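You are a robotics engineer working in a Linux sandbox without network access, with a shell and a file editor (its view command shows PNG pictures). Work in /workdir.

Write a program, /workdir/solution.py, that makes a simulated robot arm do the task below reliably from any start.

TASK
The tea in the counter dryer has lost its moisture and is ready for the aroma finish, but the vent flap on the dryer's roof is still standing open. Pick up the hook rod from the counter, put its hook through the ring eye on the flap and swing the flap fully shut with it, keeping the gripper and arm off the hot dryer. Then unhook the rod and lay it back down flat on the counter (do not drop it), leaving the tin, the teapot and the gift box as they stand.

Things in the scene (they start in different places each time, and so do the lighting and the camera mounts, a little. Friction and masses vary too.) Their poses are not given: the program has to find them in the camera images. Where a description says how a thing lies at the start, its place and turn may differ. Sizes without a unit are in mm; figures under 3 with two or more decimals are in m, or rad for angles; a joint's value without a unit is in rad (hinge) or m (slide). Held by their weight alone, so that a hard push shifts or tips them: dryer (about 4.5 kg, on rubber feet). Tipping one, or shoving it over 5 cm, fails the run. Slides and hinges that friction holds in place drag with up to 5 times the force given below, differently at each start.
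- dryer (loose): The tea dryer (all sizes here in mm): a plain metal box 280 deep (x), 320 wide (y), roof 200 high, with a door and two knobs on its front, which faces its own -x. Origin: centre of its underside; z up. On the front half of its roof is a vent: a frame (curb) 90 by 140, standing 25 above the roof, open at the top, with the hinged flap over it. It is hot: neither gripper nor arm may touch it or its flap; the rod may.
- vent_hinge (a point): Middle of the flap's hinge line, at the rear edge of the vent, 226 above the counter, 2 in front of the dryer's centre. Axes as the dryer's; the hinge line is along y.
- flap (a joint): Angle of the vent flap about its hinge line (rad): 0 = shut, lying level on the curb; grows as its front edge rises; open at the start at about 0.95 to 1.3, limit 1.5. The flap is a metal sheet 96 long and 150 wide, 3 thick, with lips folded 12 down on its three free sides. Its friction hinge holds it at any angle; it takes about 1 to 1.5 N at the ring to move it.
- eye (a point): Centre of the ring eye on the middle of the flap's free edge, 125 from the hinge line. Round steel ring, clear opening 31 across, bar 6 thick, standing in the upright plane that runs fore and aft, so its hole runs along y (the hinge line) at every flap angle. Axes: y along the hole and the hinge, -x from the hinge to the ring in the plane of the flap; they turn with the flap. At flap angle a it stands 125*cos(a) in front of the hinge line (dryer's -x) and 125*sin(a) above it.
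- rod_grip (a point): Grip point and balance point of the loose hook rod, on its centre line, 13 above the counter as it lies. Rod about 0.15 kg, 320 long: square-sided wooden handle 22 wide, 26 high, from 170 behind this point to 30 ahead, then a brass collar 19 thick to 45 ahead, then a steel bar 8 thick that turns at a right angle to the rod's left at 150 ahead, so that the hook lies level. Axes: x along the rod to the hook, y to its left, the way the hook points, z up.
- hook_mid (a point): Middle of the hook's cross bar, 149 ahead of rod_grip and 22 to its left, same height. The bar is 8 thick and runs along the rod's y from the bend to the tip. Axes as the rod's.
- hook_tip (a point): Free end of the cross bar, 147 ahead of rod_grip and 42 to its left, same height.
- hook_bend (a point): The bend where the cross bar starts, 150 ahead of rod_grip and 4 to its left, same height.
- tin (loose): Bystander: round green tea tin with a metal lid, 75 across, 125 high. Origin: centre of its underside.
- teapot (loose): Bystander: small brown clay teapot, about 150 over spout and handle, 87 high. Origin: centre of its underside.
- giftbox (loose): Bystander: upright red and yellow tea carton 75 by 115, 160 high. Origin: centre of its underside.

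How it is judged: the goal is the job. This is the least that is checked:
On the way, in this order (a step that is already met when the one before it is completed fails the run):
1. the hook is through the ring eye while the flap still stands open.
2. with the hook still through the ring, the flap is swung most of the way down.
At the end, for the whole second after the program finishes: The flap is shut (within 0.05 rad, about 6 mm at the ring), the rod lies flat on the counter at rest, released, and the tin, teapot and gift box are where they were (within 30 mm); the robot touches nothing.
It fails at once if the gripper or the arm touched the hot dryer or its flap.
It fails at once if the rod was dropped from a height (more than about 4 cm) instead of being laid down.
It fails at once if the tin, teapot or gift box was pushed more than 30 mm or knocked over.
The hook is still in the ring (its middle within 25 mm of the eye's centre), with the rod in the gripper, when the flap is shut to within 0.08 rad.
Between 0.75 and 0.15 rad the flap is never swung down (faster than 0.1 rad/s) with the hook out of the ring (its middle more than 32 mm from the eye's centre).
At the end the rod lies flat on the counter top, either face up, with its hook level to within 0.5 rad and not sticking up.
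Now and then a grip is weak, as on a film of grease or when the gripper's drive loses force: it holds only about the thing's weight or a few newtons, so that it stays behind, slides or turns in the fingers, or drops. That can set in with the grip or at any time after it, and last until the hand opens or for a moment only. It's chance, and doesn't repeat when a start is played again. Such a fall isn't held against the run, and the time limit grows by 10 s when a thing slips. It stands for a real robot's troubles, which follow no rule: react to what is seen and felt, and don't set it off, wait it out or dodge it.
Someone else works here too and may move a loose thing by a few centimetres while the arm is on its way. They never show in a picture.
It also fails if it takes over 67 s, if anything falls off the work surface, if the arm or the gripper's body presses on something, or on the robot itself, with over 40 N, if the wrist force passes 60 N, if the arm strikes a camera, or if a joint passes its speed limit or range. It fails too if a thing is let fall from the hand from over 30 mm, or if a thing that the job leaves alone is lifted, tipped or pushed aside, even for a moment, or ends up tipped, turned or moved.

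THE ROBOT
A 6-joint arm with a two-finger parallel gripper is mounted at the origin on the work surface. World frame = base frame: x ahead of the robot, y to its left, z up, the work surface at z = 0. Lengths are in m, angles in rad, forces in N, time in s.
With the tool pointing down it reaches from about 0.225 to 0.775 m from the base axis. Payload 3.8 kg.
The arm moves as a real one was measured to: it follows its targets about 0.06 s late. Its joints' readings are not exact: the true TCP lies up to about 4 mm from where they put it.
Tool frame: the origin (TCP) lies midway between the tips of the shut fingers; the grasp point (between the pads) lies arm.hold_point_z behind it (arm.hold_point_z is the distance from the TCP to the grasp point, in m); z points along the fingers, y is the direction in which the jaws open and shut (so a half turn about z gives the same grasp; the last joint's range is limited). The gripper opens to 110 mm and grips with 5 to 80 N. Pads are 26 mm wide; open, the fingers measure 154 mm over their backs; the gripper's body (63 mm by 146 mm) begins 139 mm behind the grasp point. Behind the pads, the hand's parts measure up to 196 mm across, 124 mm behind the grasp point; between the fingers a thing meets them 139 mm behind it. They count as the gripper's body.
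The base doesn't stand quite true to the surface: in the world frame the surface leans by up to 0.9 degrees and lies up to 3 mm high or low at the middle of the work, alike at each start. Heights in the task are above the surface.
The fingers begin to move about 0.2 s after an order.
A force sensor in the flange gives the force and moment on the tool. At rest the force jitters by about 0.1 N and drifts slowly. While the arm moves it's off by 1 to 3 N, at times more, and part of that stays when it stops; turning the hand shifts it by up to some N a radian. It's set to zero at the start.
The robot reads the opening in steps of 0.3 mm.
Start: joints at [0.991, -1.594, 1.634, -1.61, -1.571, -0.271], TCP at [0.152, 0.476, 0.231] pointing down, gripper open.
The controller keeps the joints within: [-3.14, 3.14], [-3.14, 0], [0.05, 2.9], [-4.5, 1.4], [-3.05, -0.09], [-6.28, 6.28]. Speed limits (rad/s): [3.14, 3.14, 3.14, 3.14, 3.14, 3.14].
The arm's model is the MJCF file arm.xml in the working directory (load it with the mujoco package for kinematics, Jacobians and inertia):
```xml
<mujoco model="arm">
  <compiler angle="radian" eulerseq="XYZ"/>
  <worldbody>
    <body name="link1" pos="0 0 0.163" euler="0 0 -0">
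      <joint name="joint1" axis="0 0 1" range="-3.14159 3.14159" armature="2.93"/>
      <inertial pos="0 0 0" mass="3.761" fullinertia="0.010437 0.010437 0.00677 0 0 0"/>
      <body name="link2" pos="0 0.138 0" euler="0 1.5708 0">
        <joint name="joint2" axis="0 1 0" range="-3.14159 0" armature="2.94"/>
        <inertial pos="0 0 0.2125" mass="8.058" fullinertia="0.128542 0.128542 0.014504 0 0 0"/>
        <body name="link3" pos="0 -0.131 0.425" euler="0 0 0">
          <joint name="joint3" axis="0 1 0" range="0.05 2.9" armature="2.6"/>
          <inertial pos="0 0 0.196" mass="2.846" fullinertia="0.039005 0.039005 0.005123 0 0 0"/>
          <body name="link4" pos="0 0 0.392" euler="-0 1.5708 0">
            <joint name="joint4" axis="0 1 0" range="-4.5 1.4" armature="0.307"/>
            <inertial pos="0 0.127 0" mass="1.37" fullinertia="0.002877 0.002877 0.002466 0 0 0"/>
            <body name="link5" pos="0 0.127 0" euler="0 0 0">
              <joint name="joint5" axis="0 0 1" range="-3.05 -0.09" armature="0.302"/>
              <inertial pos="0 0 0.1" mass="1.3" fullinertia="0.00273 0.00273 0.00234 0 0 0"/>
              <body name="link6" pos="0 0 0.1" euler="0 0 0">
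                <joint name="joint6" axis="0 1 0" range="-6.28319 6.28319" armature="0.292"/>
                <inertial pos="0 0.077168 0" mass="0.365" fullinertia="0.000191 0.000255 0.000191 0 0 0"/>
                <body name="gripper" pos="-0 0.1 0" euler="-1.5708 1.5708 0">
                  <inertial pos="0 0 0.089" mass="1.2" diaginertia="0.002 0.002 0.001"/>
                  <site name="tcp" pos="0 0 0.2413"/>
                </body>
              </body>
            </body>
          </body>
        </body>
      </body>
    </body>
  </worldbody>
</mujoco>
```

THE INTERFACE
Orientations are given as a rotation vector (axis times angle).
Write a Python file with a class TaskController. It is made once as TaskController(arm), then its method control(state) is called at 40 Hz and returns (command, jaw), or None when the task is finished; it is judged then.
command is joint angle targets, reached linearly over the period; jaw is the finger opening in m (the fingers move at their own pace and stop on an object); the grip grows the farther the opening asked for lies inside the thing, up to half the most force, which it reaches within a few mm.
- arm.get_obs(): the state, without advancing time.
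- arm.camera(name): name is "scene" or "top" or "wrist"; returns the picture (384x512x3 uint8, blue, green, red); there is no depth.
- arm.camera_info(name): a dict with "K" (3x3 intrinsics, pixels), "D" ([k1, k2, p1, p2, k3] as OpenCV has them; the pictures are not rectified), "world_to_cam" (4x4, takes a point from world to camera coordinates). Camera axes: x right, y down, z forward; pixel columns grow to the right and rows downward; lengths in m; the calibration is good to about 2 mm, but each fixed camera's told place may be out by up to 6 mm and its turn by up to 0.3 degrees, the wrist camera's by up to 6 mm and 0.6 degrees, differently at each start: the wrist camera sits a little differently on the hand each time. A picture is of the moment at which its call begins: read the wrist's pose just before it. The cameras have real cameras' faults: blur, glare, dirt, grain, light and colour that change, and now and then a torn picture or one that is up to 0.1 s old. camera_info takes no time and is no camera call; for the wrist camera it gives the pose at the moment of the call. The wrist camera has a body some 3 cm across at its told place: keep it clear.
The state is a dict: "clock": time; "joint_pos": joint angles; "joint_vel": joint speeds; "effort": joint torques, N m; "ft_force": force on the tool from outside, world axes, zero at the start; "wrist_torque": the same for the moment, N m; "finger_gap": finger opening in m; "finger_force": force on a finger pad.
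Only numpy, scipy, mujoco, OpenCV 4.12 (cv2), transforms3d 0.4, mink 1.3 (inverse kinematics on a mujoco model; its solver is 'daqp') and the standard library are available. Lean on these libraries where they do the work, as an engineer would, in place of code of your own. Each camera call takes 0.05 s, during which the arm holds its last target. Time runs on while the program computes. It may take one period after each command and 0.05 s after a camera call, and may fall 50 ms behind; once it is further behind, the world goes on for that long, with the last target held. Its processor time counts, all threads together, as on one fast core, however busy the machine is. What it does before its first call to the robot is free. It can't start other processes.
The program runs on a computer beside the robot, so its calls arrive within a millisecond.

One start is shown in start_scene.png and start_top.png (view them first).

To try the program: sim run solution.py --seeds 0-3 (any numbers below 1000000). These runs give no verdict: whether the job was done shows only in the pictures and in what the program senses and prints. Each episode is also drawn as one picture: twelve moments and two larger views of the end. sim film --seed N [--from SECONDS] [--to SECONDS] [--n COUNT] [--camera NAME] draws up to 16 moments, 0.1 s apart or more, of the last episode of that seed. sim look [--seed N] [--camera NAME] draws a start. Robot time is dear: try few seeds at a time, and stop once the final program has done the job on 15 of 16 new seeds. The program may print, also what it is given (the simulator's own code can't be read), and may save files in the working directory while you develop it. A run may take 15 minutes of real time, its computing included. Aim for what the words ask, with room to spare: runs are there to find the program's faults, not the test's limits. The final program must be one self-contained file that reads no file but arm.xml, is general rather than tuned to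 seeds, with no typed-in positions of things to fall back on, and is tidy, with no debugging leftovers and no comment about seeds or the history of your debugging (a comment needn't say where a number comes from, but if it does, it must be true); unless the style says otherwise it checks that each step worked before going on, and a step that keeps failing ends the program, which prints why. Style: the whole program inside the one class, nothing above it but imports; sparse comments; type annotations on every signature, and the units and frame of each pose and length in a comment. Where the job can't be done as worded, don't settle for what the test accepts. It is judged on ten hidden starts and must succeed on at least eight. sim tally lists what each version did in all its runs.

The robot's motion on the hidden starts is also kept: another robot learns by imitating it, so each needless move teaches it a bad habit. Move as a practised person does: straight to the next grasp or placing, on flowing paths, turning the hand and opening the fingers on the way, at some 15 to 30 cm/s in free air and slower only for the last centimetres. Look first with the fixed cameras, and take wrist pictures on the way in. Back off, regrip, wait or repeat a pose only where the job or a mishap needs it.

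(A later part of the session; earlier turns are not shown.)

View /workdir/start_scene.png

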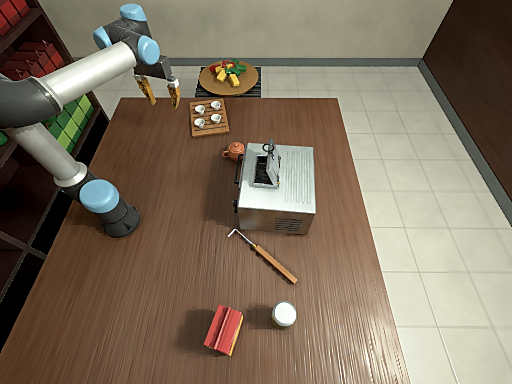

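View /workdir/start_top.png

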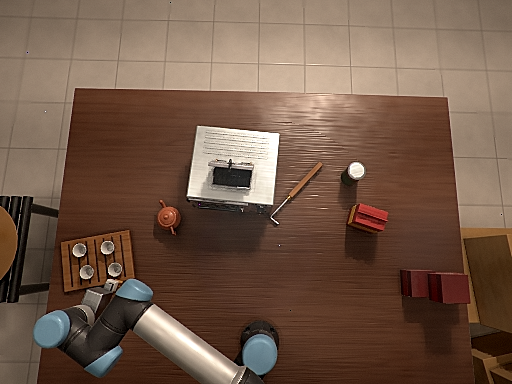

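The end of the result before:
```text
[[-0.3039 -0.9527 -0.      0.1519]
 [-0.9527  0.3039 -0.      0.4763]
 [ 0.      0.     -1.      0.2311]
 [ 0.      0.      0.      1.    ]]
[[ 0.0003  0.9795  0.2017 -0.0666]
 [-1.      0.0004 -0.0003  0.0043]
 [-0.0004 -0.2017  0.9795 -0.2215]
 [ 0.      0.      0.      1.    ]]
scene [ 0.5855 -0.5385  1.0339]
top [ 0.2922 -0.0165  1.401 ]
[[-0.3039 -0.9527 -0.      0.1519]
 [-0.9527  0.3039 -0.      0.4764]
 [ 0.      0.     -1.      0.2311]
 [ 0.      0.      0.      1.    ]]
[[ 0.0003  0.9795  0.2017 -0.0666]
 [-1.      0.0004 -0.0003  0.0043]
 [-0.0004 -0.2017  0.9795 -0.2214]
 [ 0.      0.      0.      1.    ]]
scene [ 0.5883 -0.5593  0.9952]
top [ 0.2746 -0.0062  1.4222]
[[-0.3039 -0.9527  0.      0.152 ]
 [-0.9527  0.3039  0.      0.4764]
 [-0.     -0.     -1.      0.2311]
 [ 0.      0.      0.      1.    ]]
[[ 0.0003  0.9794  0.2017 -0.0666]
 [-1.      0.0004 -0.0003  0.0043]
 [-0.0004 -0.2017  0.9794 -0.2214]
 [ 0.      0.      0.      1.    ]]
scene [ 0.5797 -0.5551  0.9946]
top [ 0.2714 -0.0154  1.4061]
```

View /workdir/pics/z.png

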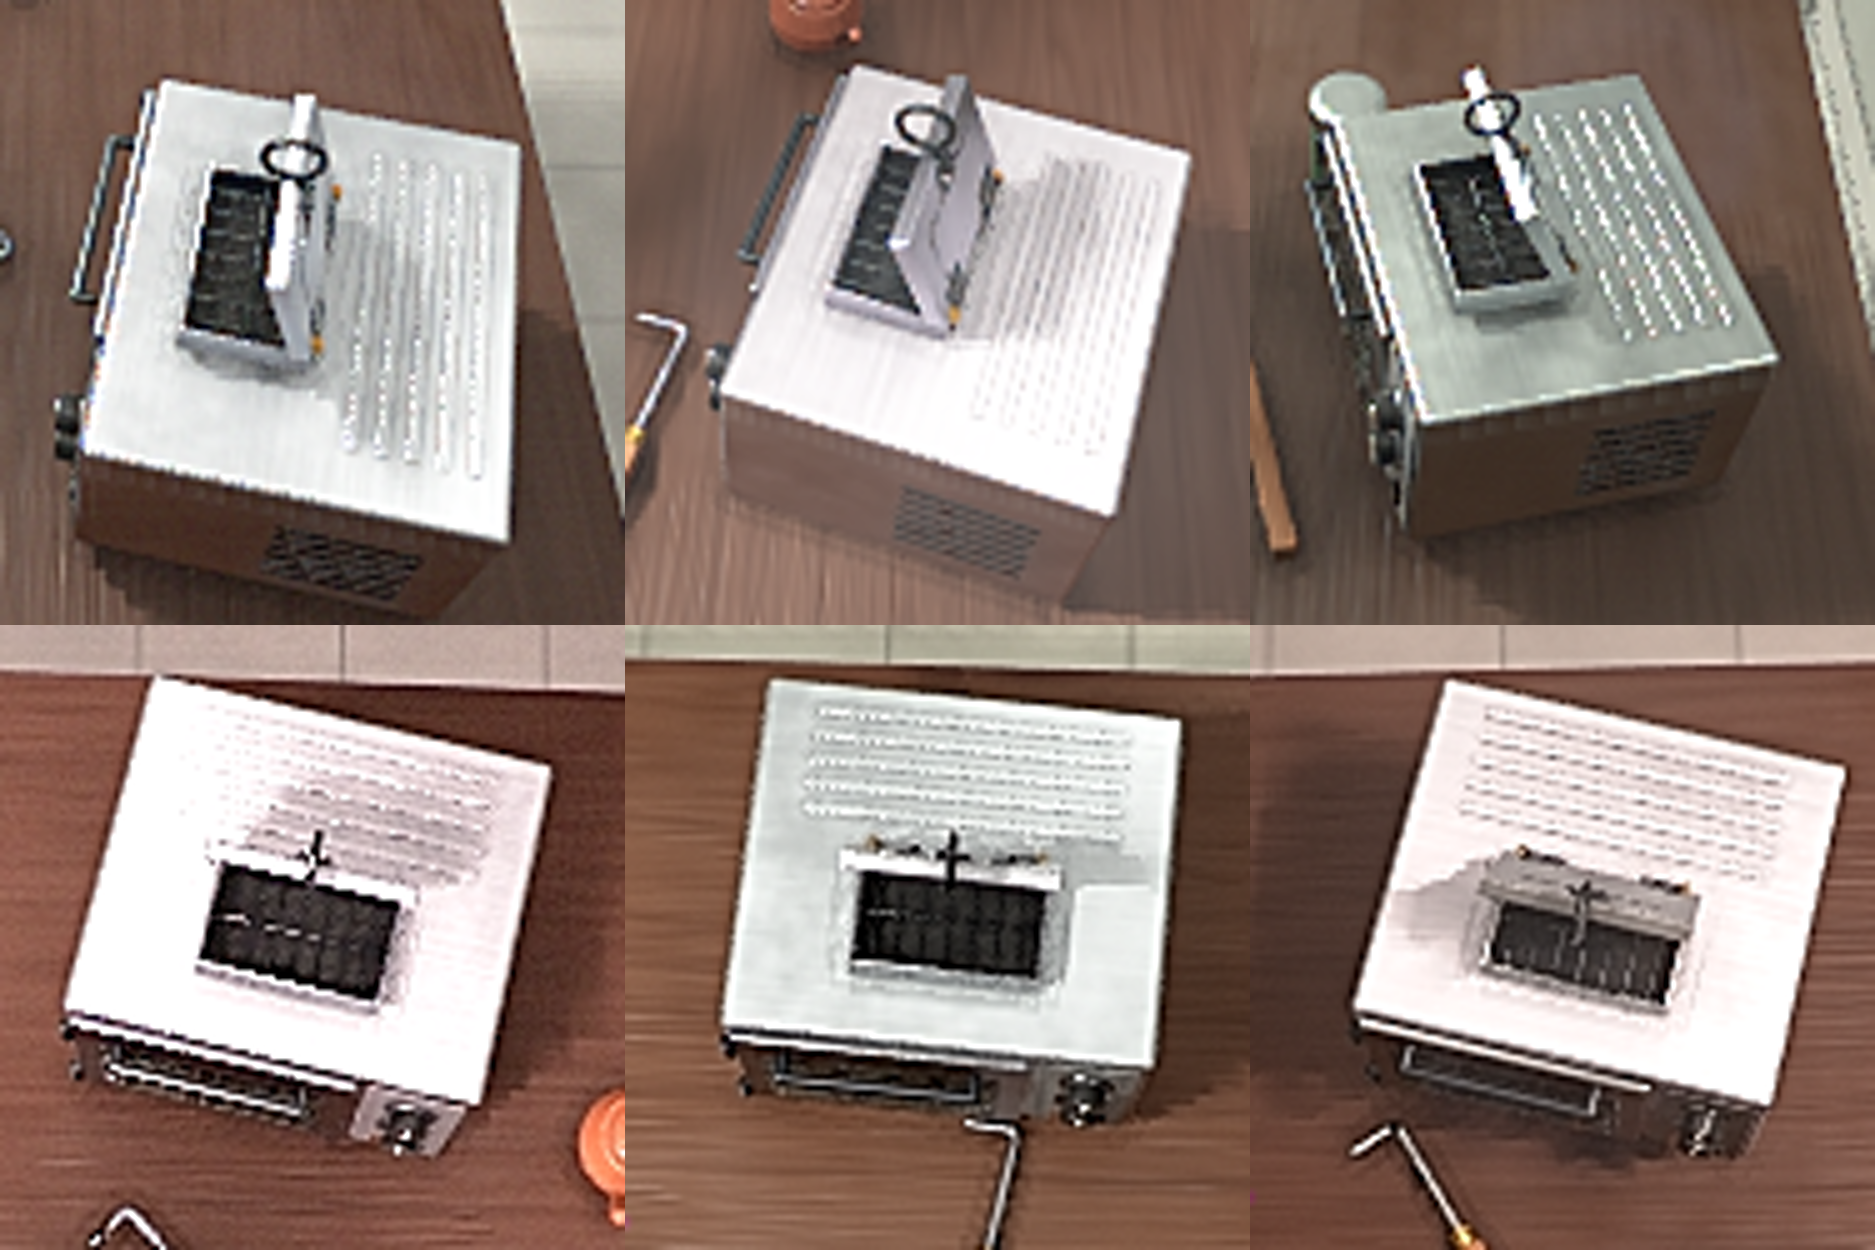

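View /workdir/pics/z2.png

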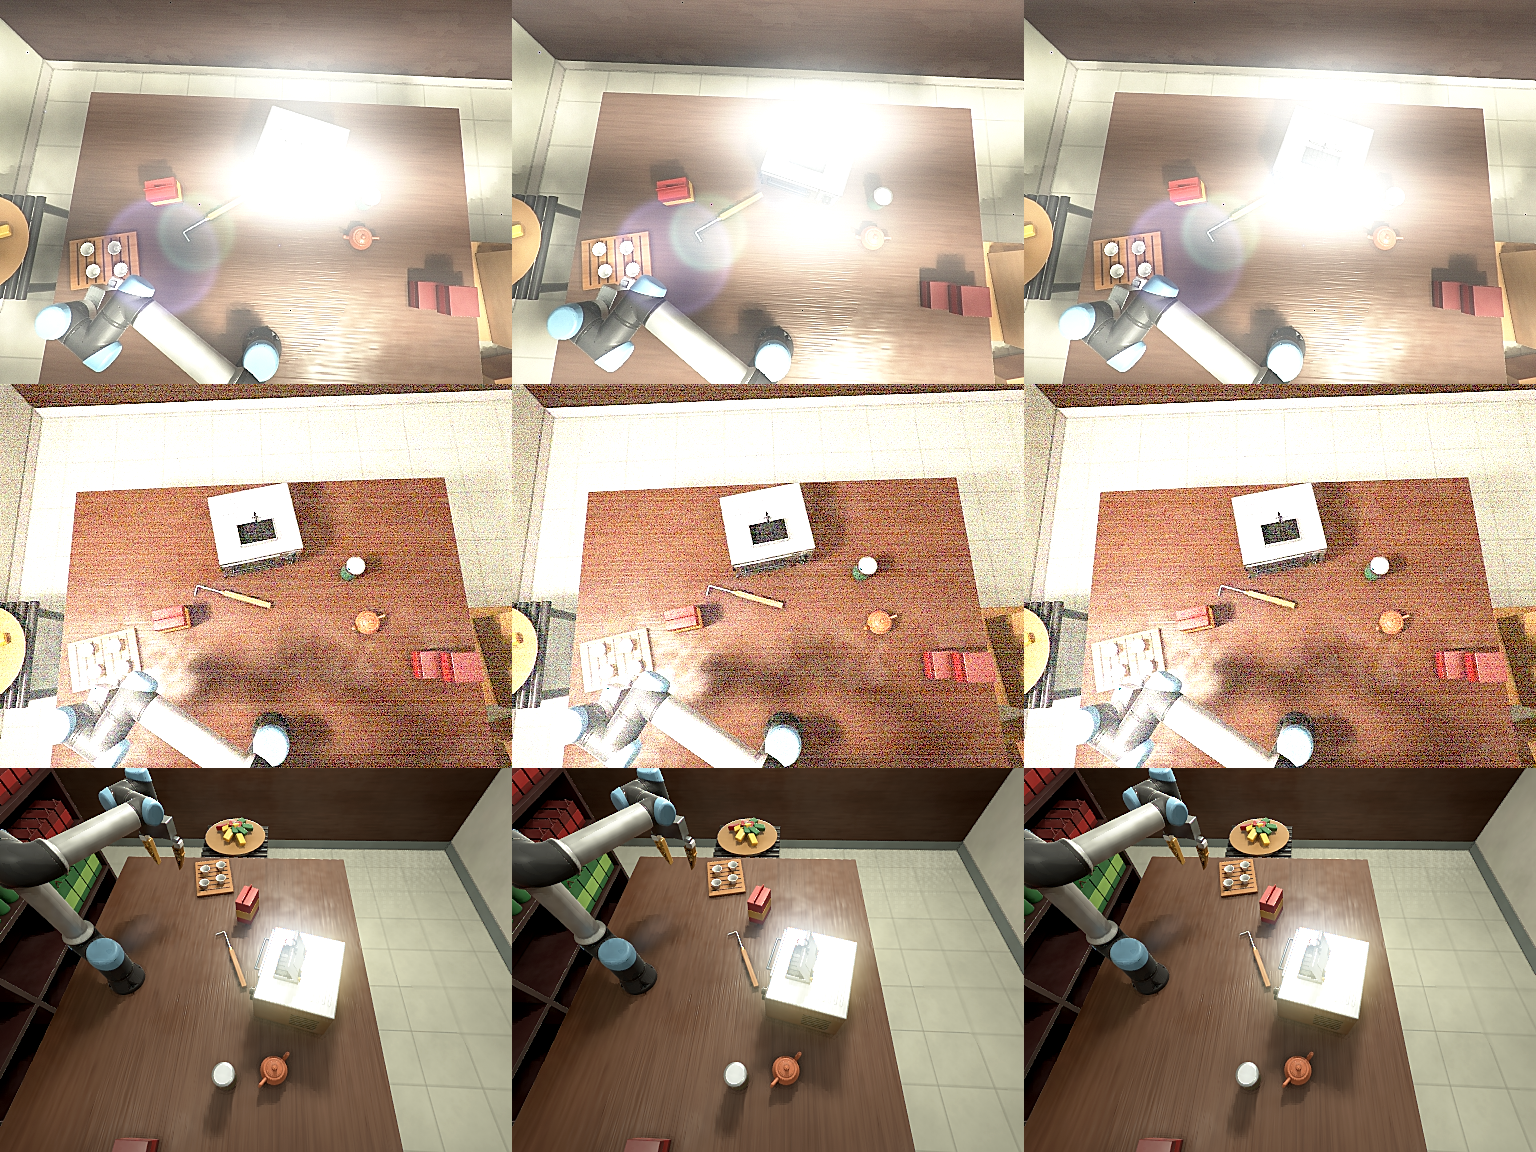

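```bash
cd /workdir; cat > p1.py <<'E'
import pickle,cv2,numpy as np,time
from scipy import fft
cv2.setNumThreads(1)
def proj(info,P):
    T=info['world_to_cam'];c=P@T[:3,:3].T+T[:3,3];z=np.maximum(c[...,2],1e-3);x=c[...,0]/z;y=c[...,1]/z
    k1,k2,p1,p2,k3=info['D'];r=np.minimum(x*x+y*y,1.5);f=1+r*(k1+r*(k2+r*k3));K=info['K']
    return np.stack([K[0,0]*(x*f+2*p1*x*y+p2*(r+2*x*x))+K[0,2],K[1,1]*(y*f+p1*(r+2*y*y)+2*p2*x*y)+K[1,2]],-1)
C=.004;X0,Y0=.05,-.64;NX,NY=256,320
gx,gy=np.meshgrid(X0+C*np.arange(NX),Y0+C*np.arange(NY),indexing='ij')
def rect(im,info,z):
    uv=proj(info,np.stack([gx,gy,gx*0+z],-1)).astype(np.float32)
    return cv2.remap(im,uv,None,cv2.INTER_LINEAR,borderMode=cv2.BORDER_REPLICATE)
def grad(f,s=1.):
    f=cv2.GaussianBlur(f,(0,0),s);g=cv2.Sobel(f,-1,0,1)+1j*cv2.Sobel(f,-1,1,0);a=np.abs(g)
    return (g/(a+3*np.median(a))).astype(np.complex64)
def seg(a,b,w=1):
    a=complex(*a);b=complex(*b);n=max(2,int(abs(b-a)/.002));t=(np.arange(n)+.5)/n
    return np.stack([a+(b-a)*t,np.full(n,w*1j*(b-a)/abs(b-a))],1)
def box(x0,x1,y0,y1,w=1):
    c=[(x0,y0),(x1,y0),(x1,y1),(x0,y1)];return np.vstack([seg(c[i],c[(i+1)%4],w) for i in range(4)])
def bank(e,yaws):
    out=[]
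    for y in yaws:
        r=np.exp(1j*y);p=e[:,0]*r/C;k=np.zeros((NX,NY),np.complex64)
        np.add.at(k,(np.round(p.real).astype(int)%NX,np.round(p.imag).astype(int)%NY),e[:,1]*r)
        out.append(np.conj(fft.fft2(k))/np.abs(e[:,1]).sum())
    return np.array(out,np.complex64)
DY=np.arange(-1.05,1.06,.035);DB=bank(box(-.14,.14,-.16,.16),DY)
RY=np.arange(-np.pi,np.pi,np.pi/60)
RB=bank(np.vstack([box(-.17,.03,-.012,.012),box(.03,.15,-.006,.006,.7),box(.143,.155,0,.042,.7)]),RY)
def match(g,B,Y):
    G=fft.fft2(g);best=(-1,)
    for b,y in zip(B,Y):
        s=fft.ifft2(G*b).real;i=np.unravel_index(s.argmax(),s.shape)
        if s[i]>best[0]:best=(s[i],gx[i],gy[i],y)
    return best
def find(d):
    ims={c:np.mean(d[c],0).astype(np.float32) for c in('top','scene')}
    g=sum(grad(rect(ims[c][...,:2].mean(2),d[c+'_info'],.2)) for c in ims)/2
    D=match(g,DB,DY)
    g=sum(grad(rect(ims[c][...,1:].mean(2),d[c+'_info'],.018)) for c in ims)/2
    R=match(g,RB,RY)
    return D,R
if __name__=='__main__':
  out=[];res=[]
  for i in range(20):
    d=pickle.load(open(f'data/cap{i}.pkl','rb'));t=time.time();D,R=find(d);res.append((D,R))
    rel=(complex(*R[1:3])-complex(*D[1:3]))*np.exp(-1j*D[3])
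    print(i,np.round(D,3),np.round(R,3),np.round(rel,3),round(R[3]-D[3],2),round(time.time()-t,2))
    im=cv2.resize(d['top'][0],None,fx=2,fy=2)
    for P,e,z in((D,box(-.14,.14,-.16,.16),.2),(R,np.vstack([box(-.17,.03,-.012,.012),box(.143,.155,0,.042)]),.02)):
        p=e[::3,0]*np.exp(1j*P[3])+complex(*P[1:3])
        for u in proj(d['top_info'],np.stack([p.real,p.imag,p.real*0+z],1)):cv2.circle(im,tuple((u*2+.5).round().astype(int)),0,(255,255,0))
    out.append(im[150:600,300:780])
  cv2.imwrite('pics/z.png',np.vstack([np.hstack(out[j:j+5]) for j in range(0,20,5)]))
  pickle.dump(res,open('data/coarse.pk','wb'))
E
python p1.py
```

View /workdir/pics/z.png

```text
0 [ 0.809  0.69   0.012 -0.28 ] [ 0.424  0.502  0.18  -2.147] (-0.227+0.11j) -1.87 0.11
1 [0.754 0.718 0.164 0.28 ] [0.642 0.474 0.124 1.885] (-0.246+0.029j) 1.6 0.11
2 [0.688 0.754 0.024 0.035] [ 0.734  0.478 -0.044 -0.942] (-0.278-0.058j) -0.98 0.11
3 [ 0.755  0.742 -0.032 -0.245] [0.623 0.462 0.136 1.937] (-0.312+0.095j) 2.18 0.11
4 [ 0.831  0.774 -0.02  -0.14 ] [0.74  0.534 0.088 1.466] (-0.253+0.073j) 1.61 0.11
5 [ 0.877  0.706  0.02  -0.245] [ 0.767  0.438 -0.088  1.309] (-0.234-0.17j) 1.55 0.11
6 [ 0.872  0.726 -0.112 -0.07 ] [ 0.519  0.578  0.112 -2.251] (-0.163+0.213j) -2.18 0.11
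7 [ 0.857  0.75   0.092 -0.175] [ 0.654  0.446  0.2   -0.471] (-0.318+0.053j) -0.3 0.11
8 [0.842 0.754 0.116 0.175] [0.688 0.474 0.048 0.628] (-0.288-0.018j) 0.45 0.11
9 [0.759 0.786 0.032 0.175] [0.339 0.546 0.148 1.257] (-0.216+0.156j) 1.08 0.11
10 [ 0.868  0.786 -0.068 -0.21 ] [ 0.694  0.458 -0.028  0.733] (-0.329-0.029j) 0.94 0.11
11 [ 0.601  0.738 -0.112 -0.28 ] [0.677 0.506 0.22  2.147] (-0.315+0.255j) 2.43 0.11
12 [ 0.854  0.714  0.176 -0.21 ] [ 0.675  0.526 -0.008 -0.105] (-0.146-0.219j) 0.11 0.11
13 [ 0.746  0.722  0.076 -0.14 ] [0.56  0.466 0.252 2.094] (-0.278+0.139j) 2.23 0.11
14 [0.821 0.782 0.    0.21 ] [ 0.659  0.578 -0.028  1.623] (-0.205+0.015j) 1.41 0.11
15 [ 0.874  0.726  0.096 -0.28 ] [ 0.735  0.486 -0.124 -0.   ] (-0.17-0.278j) 0.28 0.11
16 [ 0.83   0.73   0.1   -0.105] [ 0.547  0.534 -0.128 -0.314] (-0.171-0.247j) -0.21 0.11
17 [ 0.827  0.786  0.024 -0.07 ] [ 0.537  0.474  0.004 -0.209] (-0.31-0.042j) -0.14 0.11
18 [ 0.833  0.746  0.128 -0.245] [ 0.687  0.454  0.044 -0.942] (-0.263-0.152j) -0.7 0.1
19 [ 0.855  0.766 -0.032 -0.245] [0.694 0.506 0.072 0.524] (-0.277+0.038j) 0.77 0.11
```

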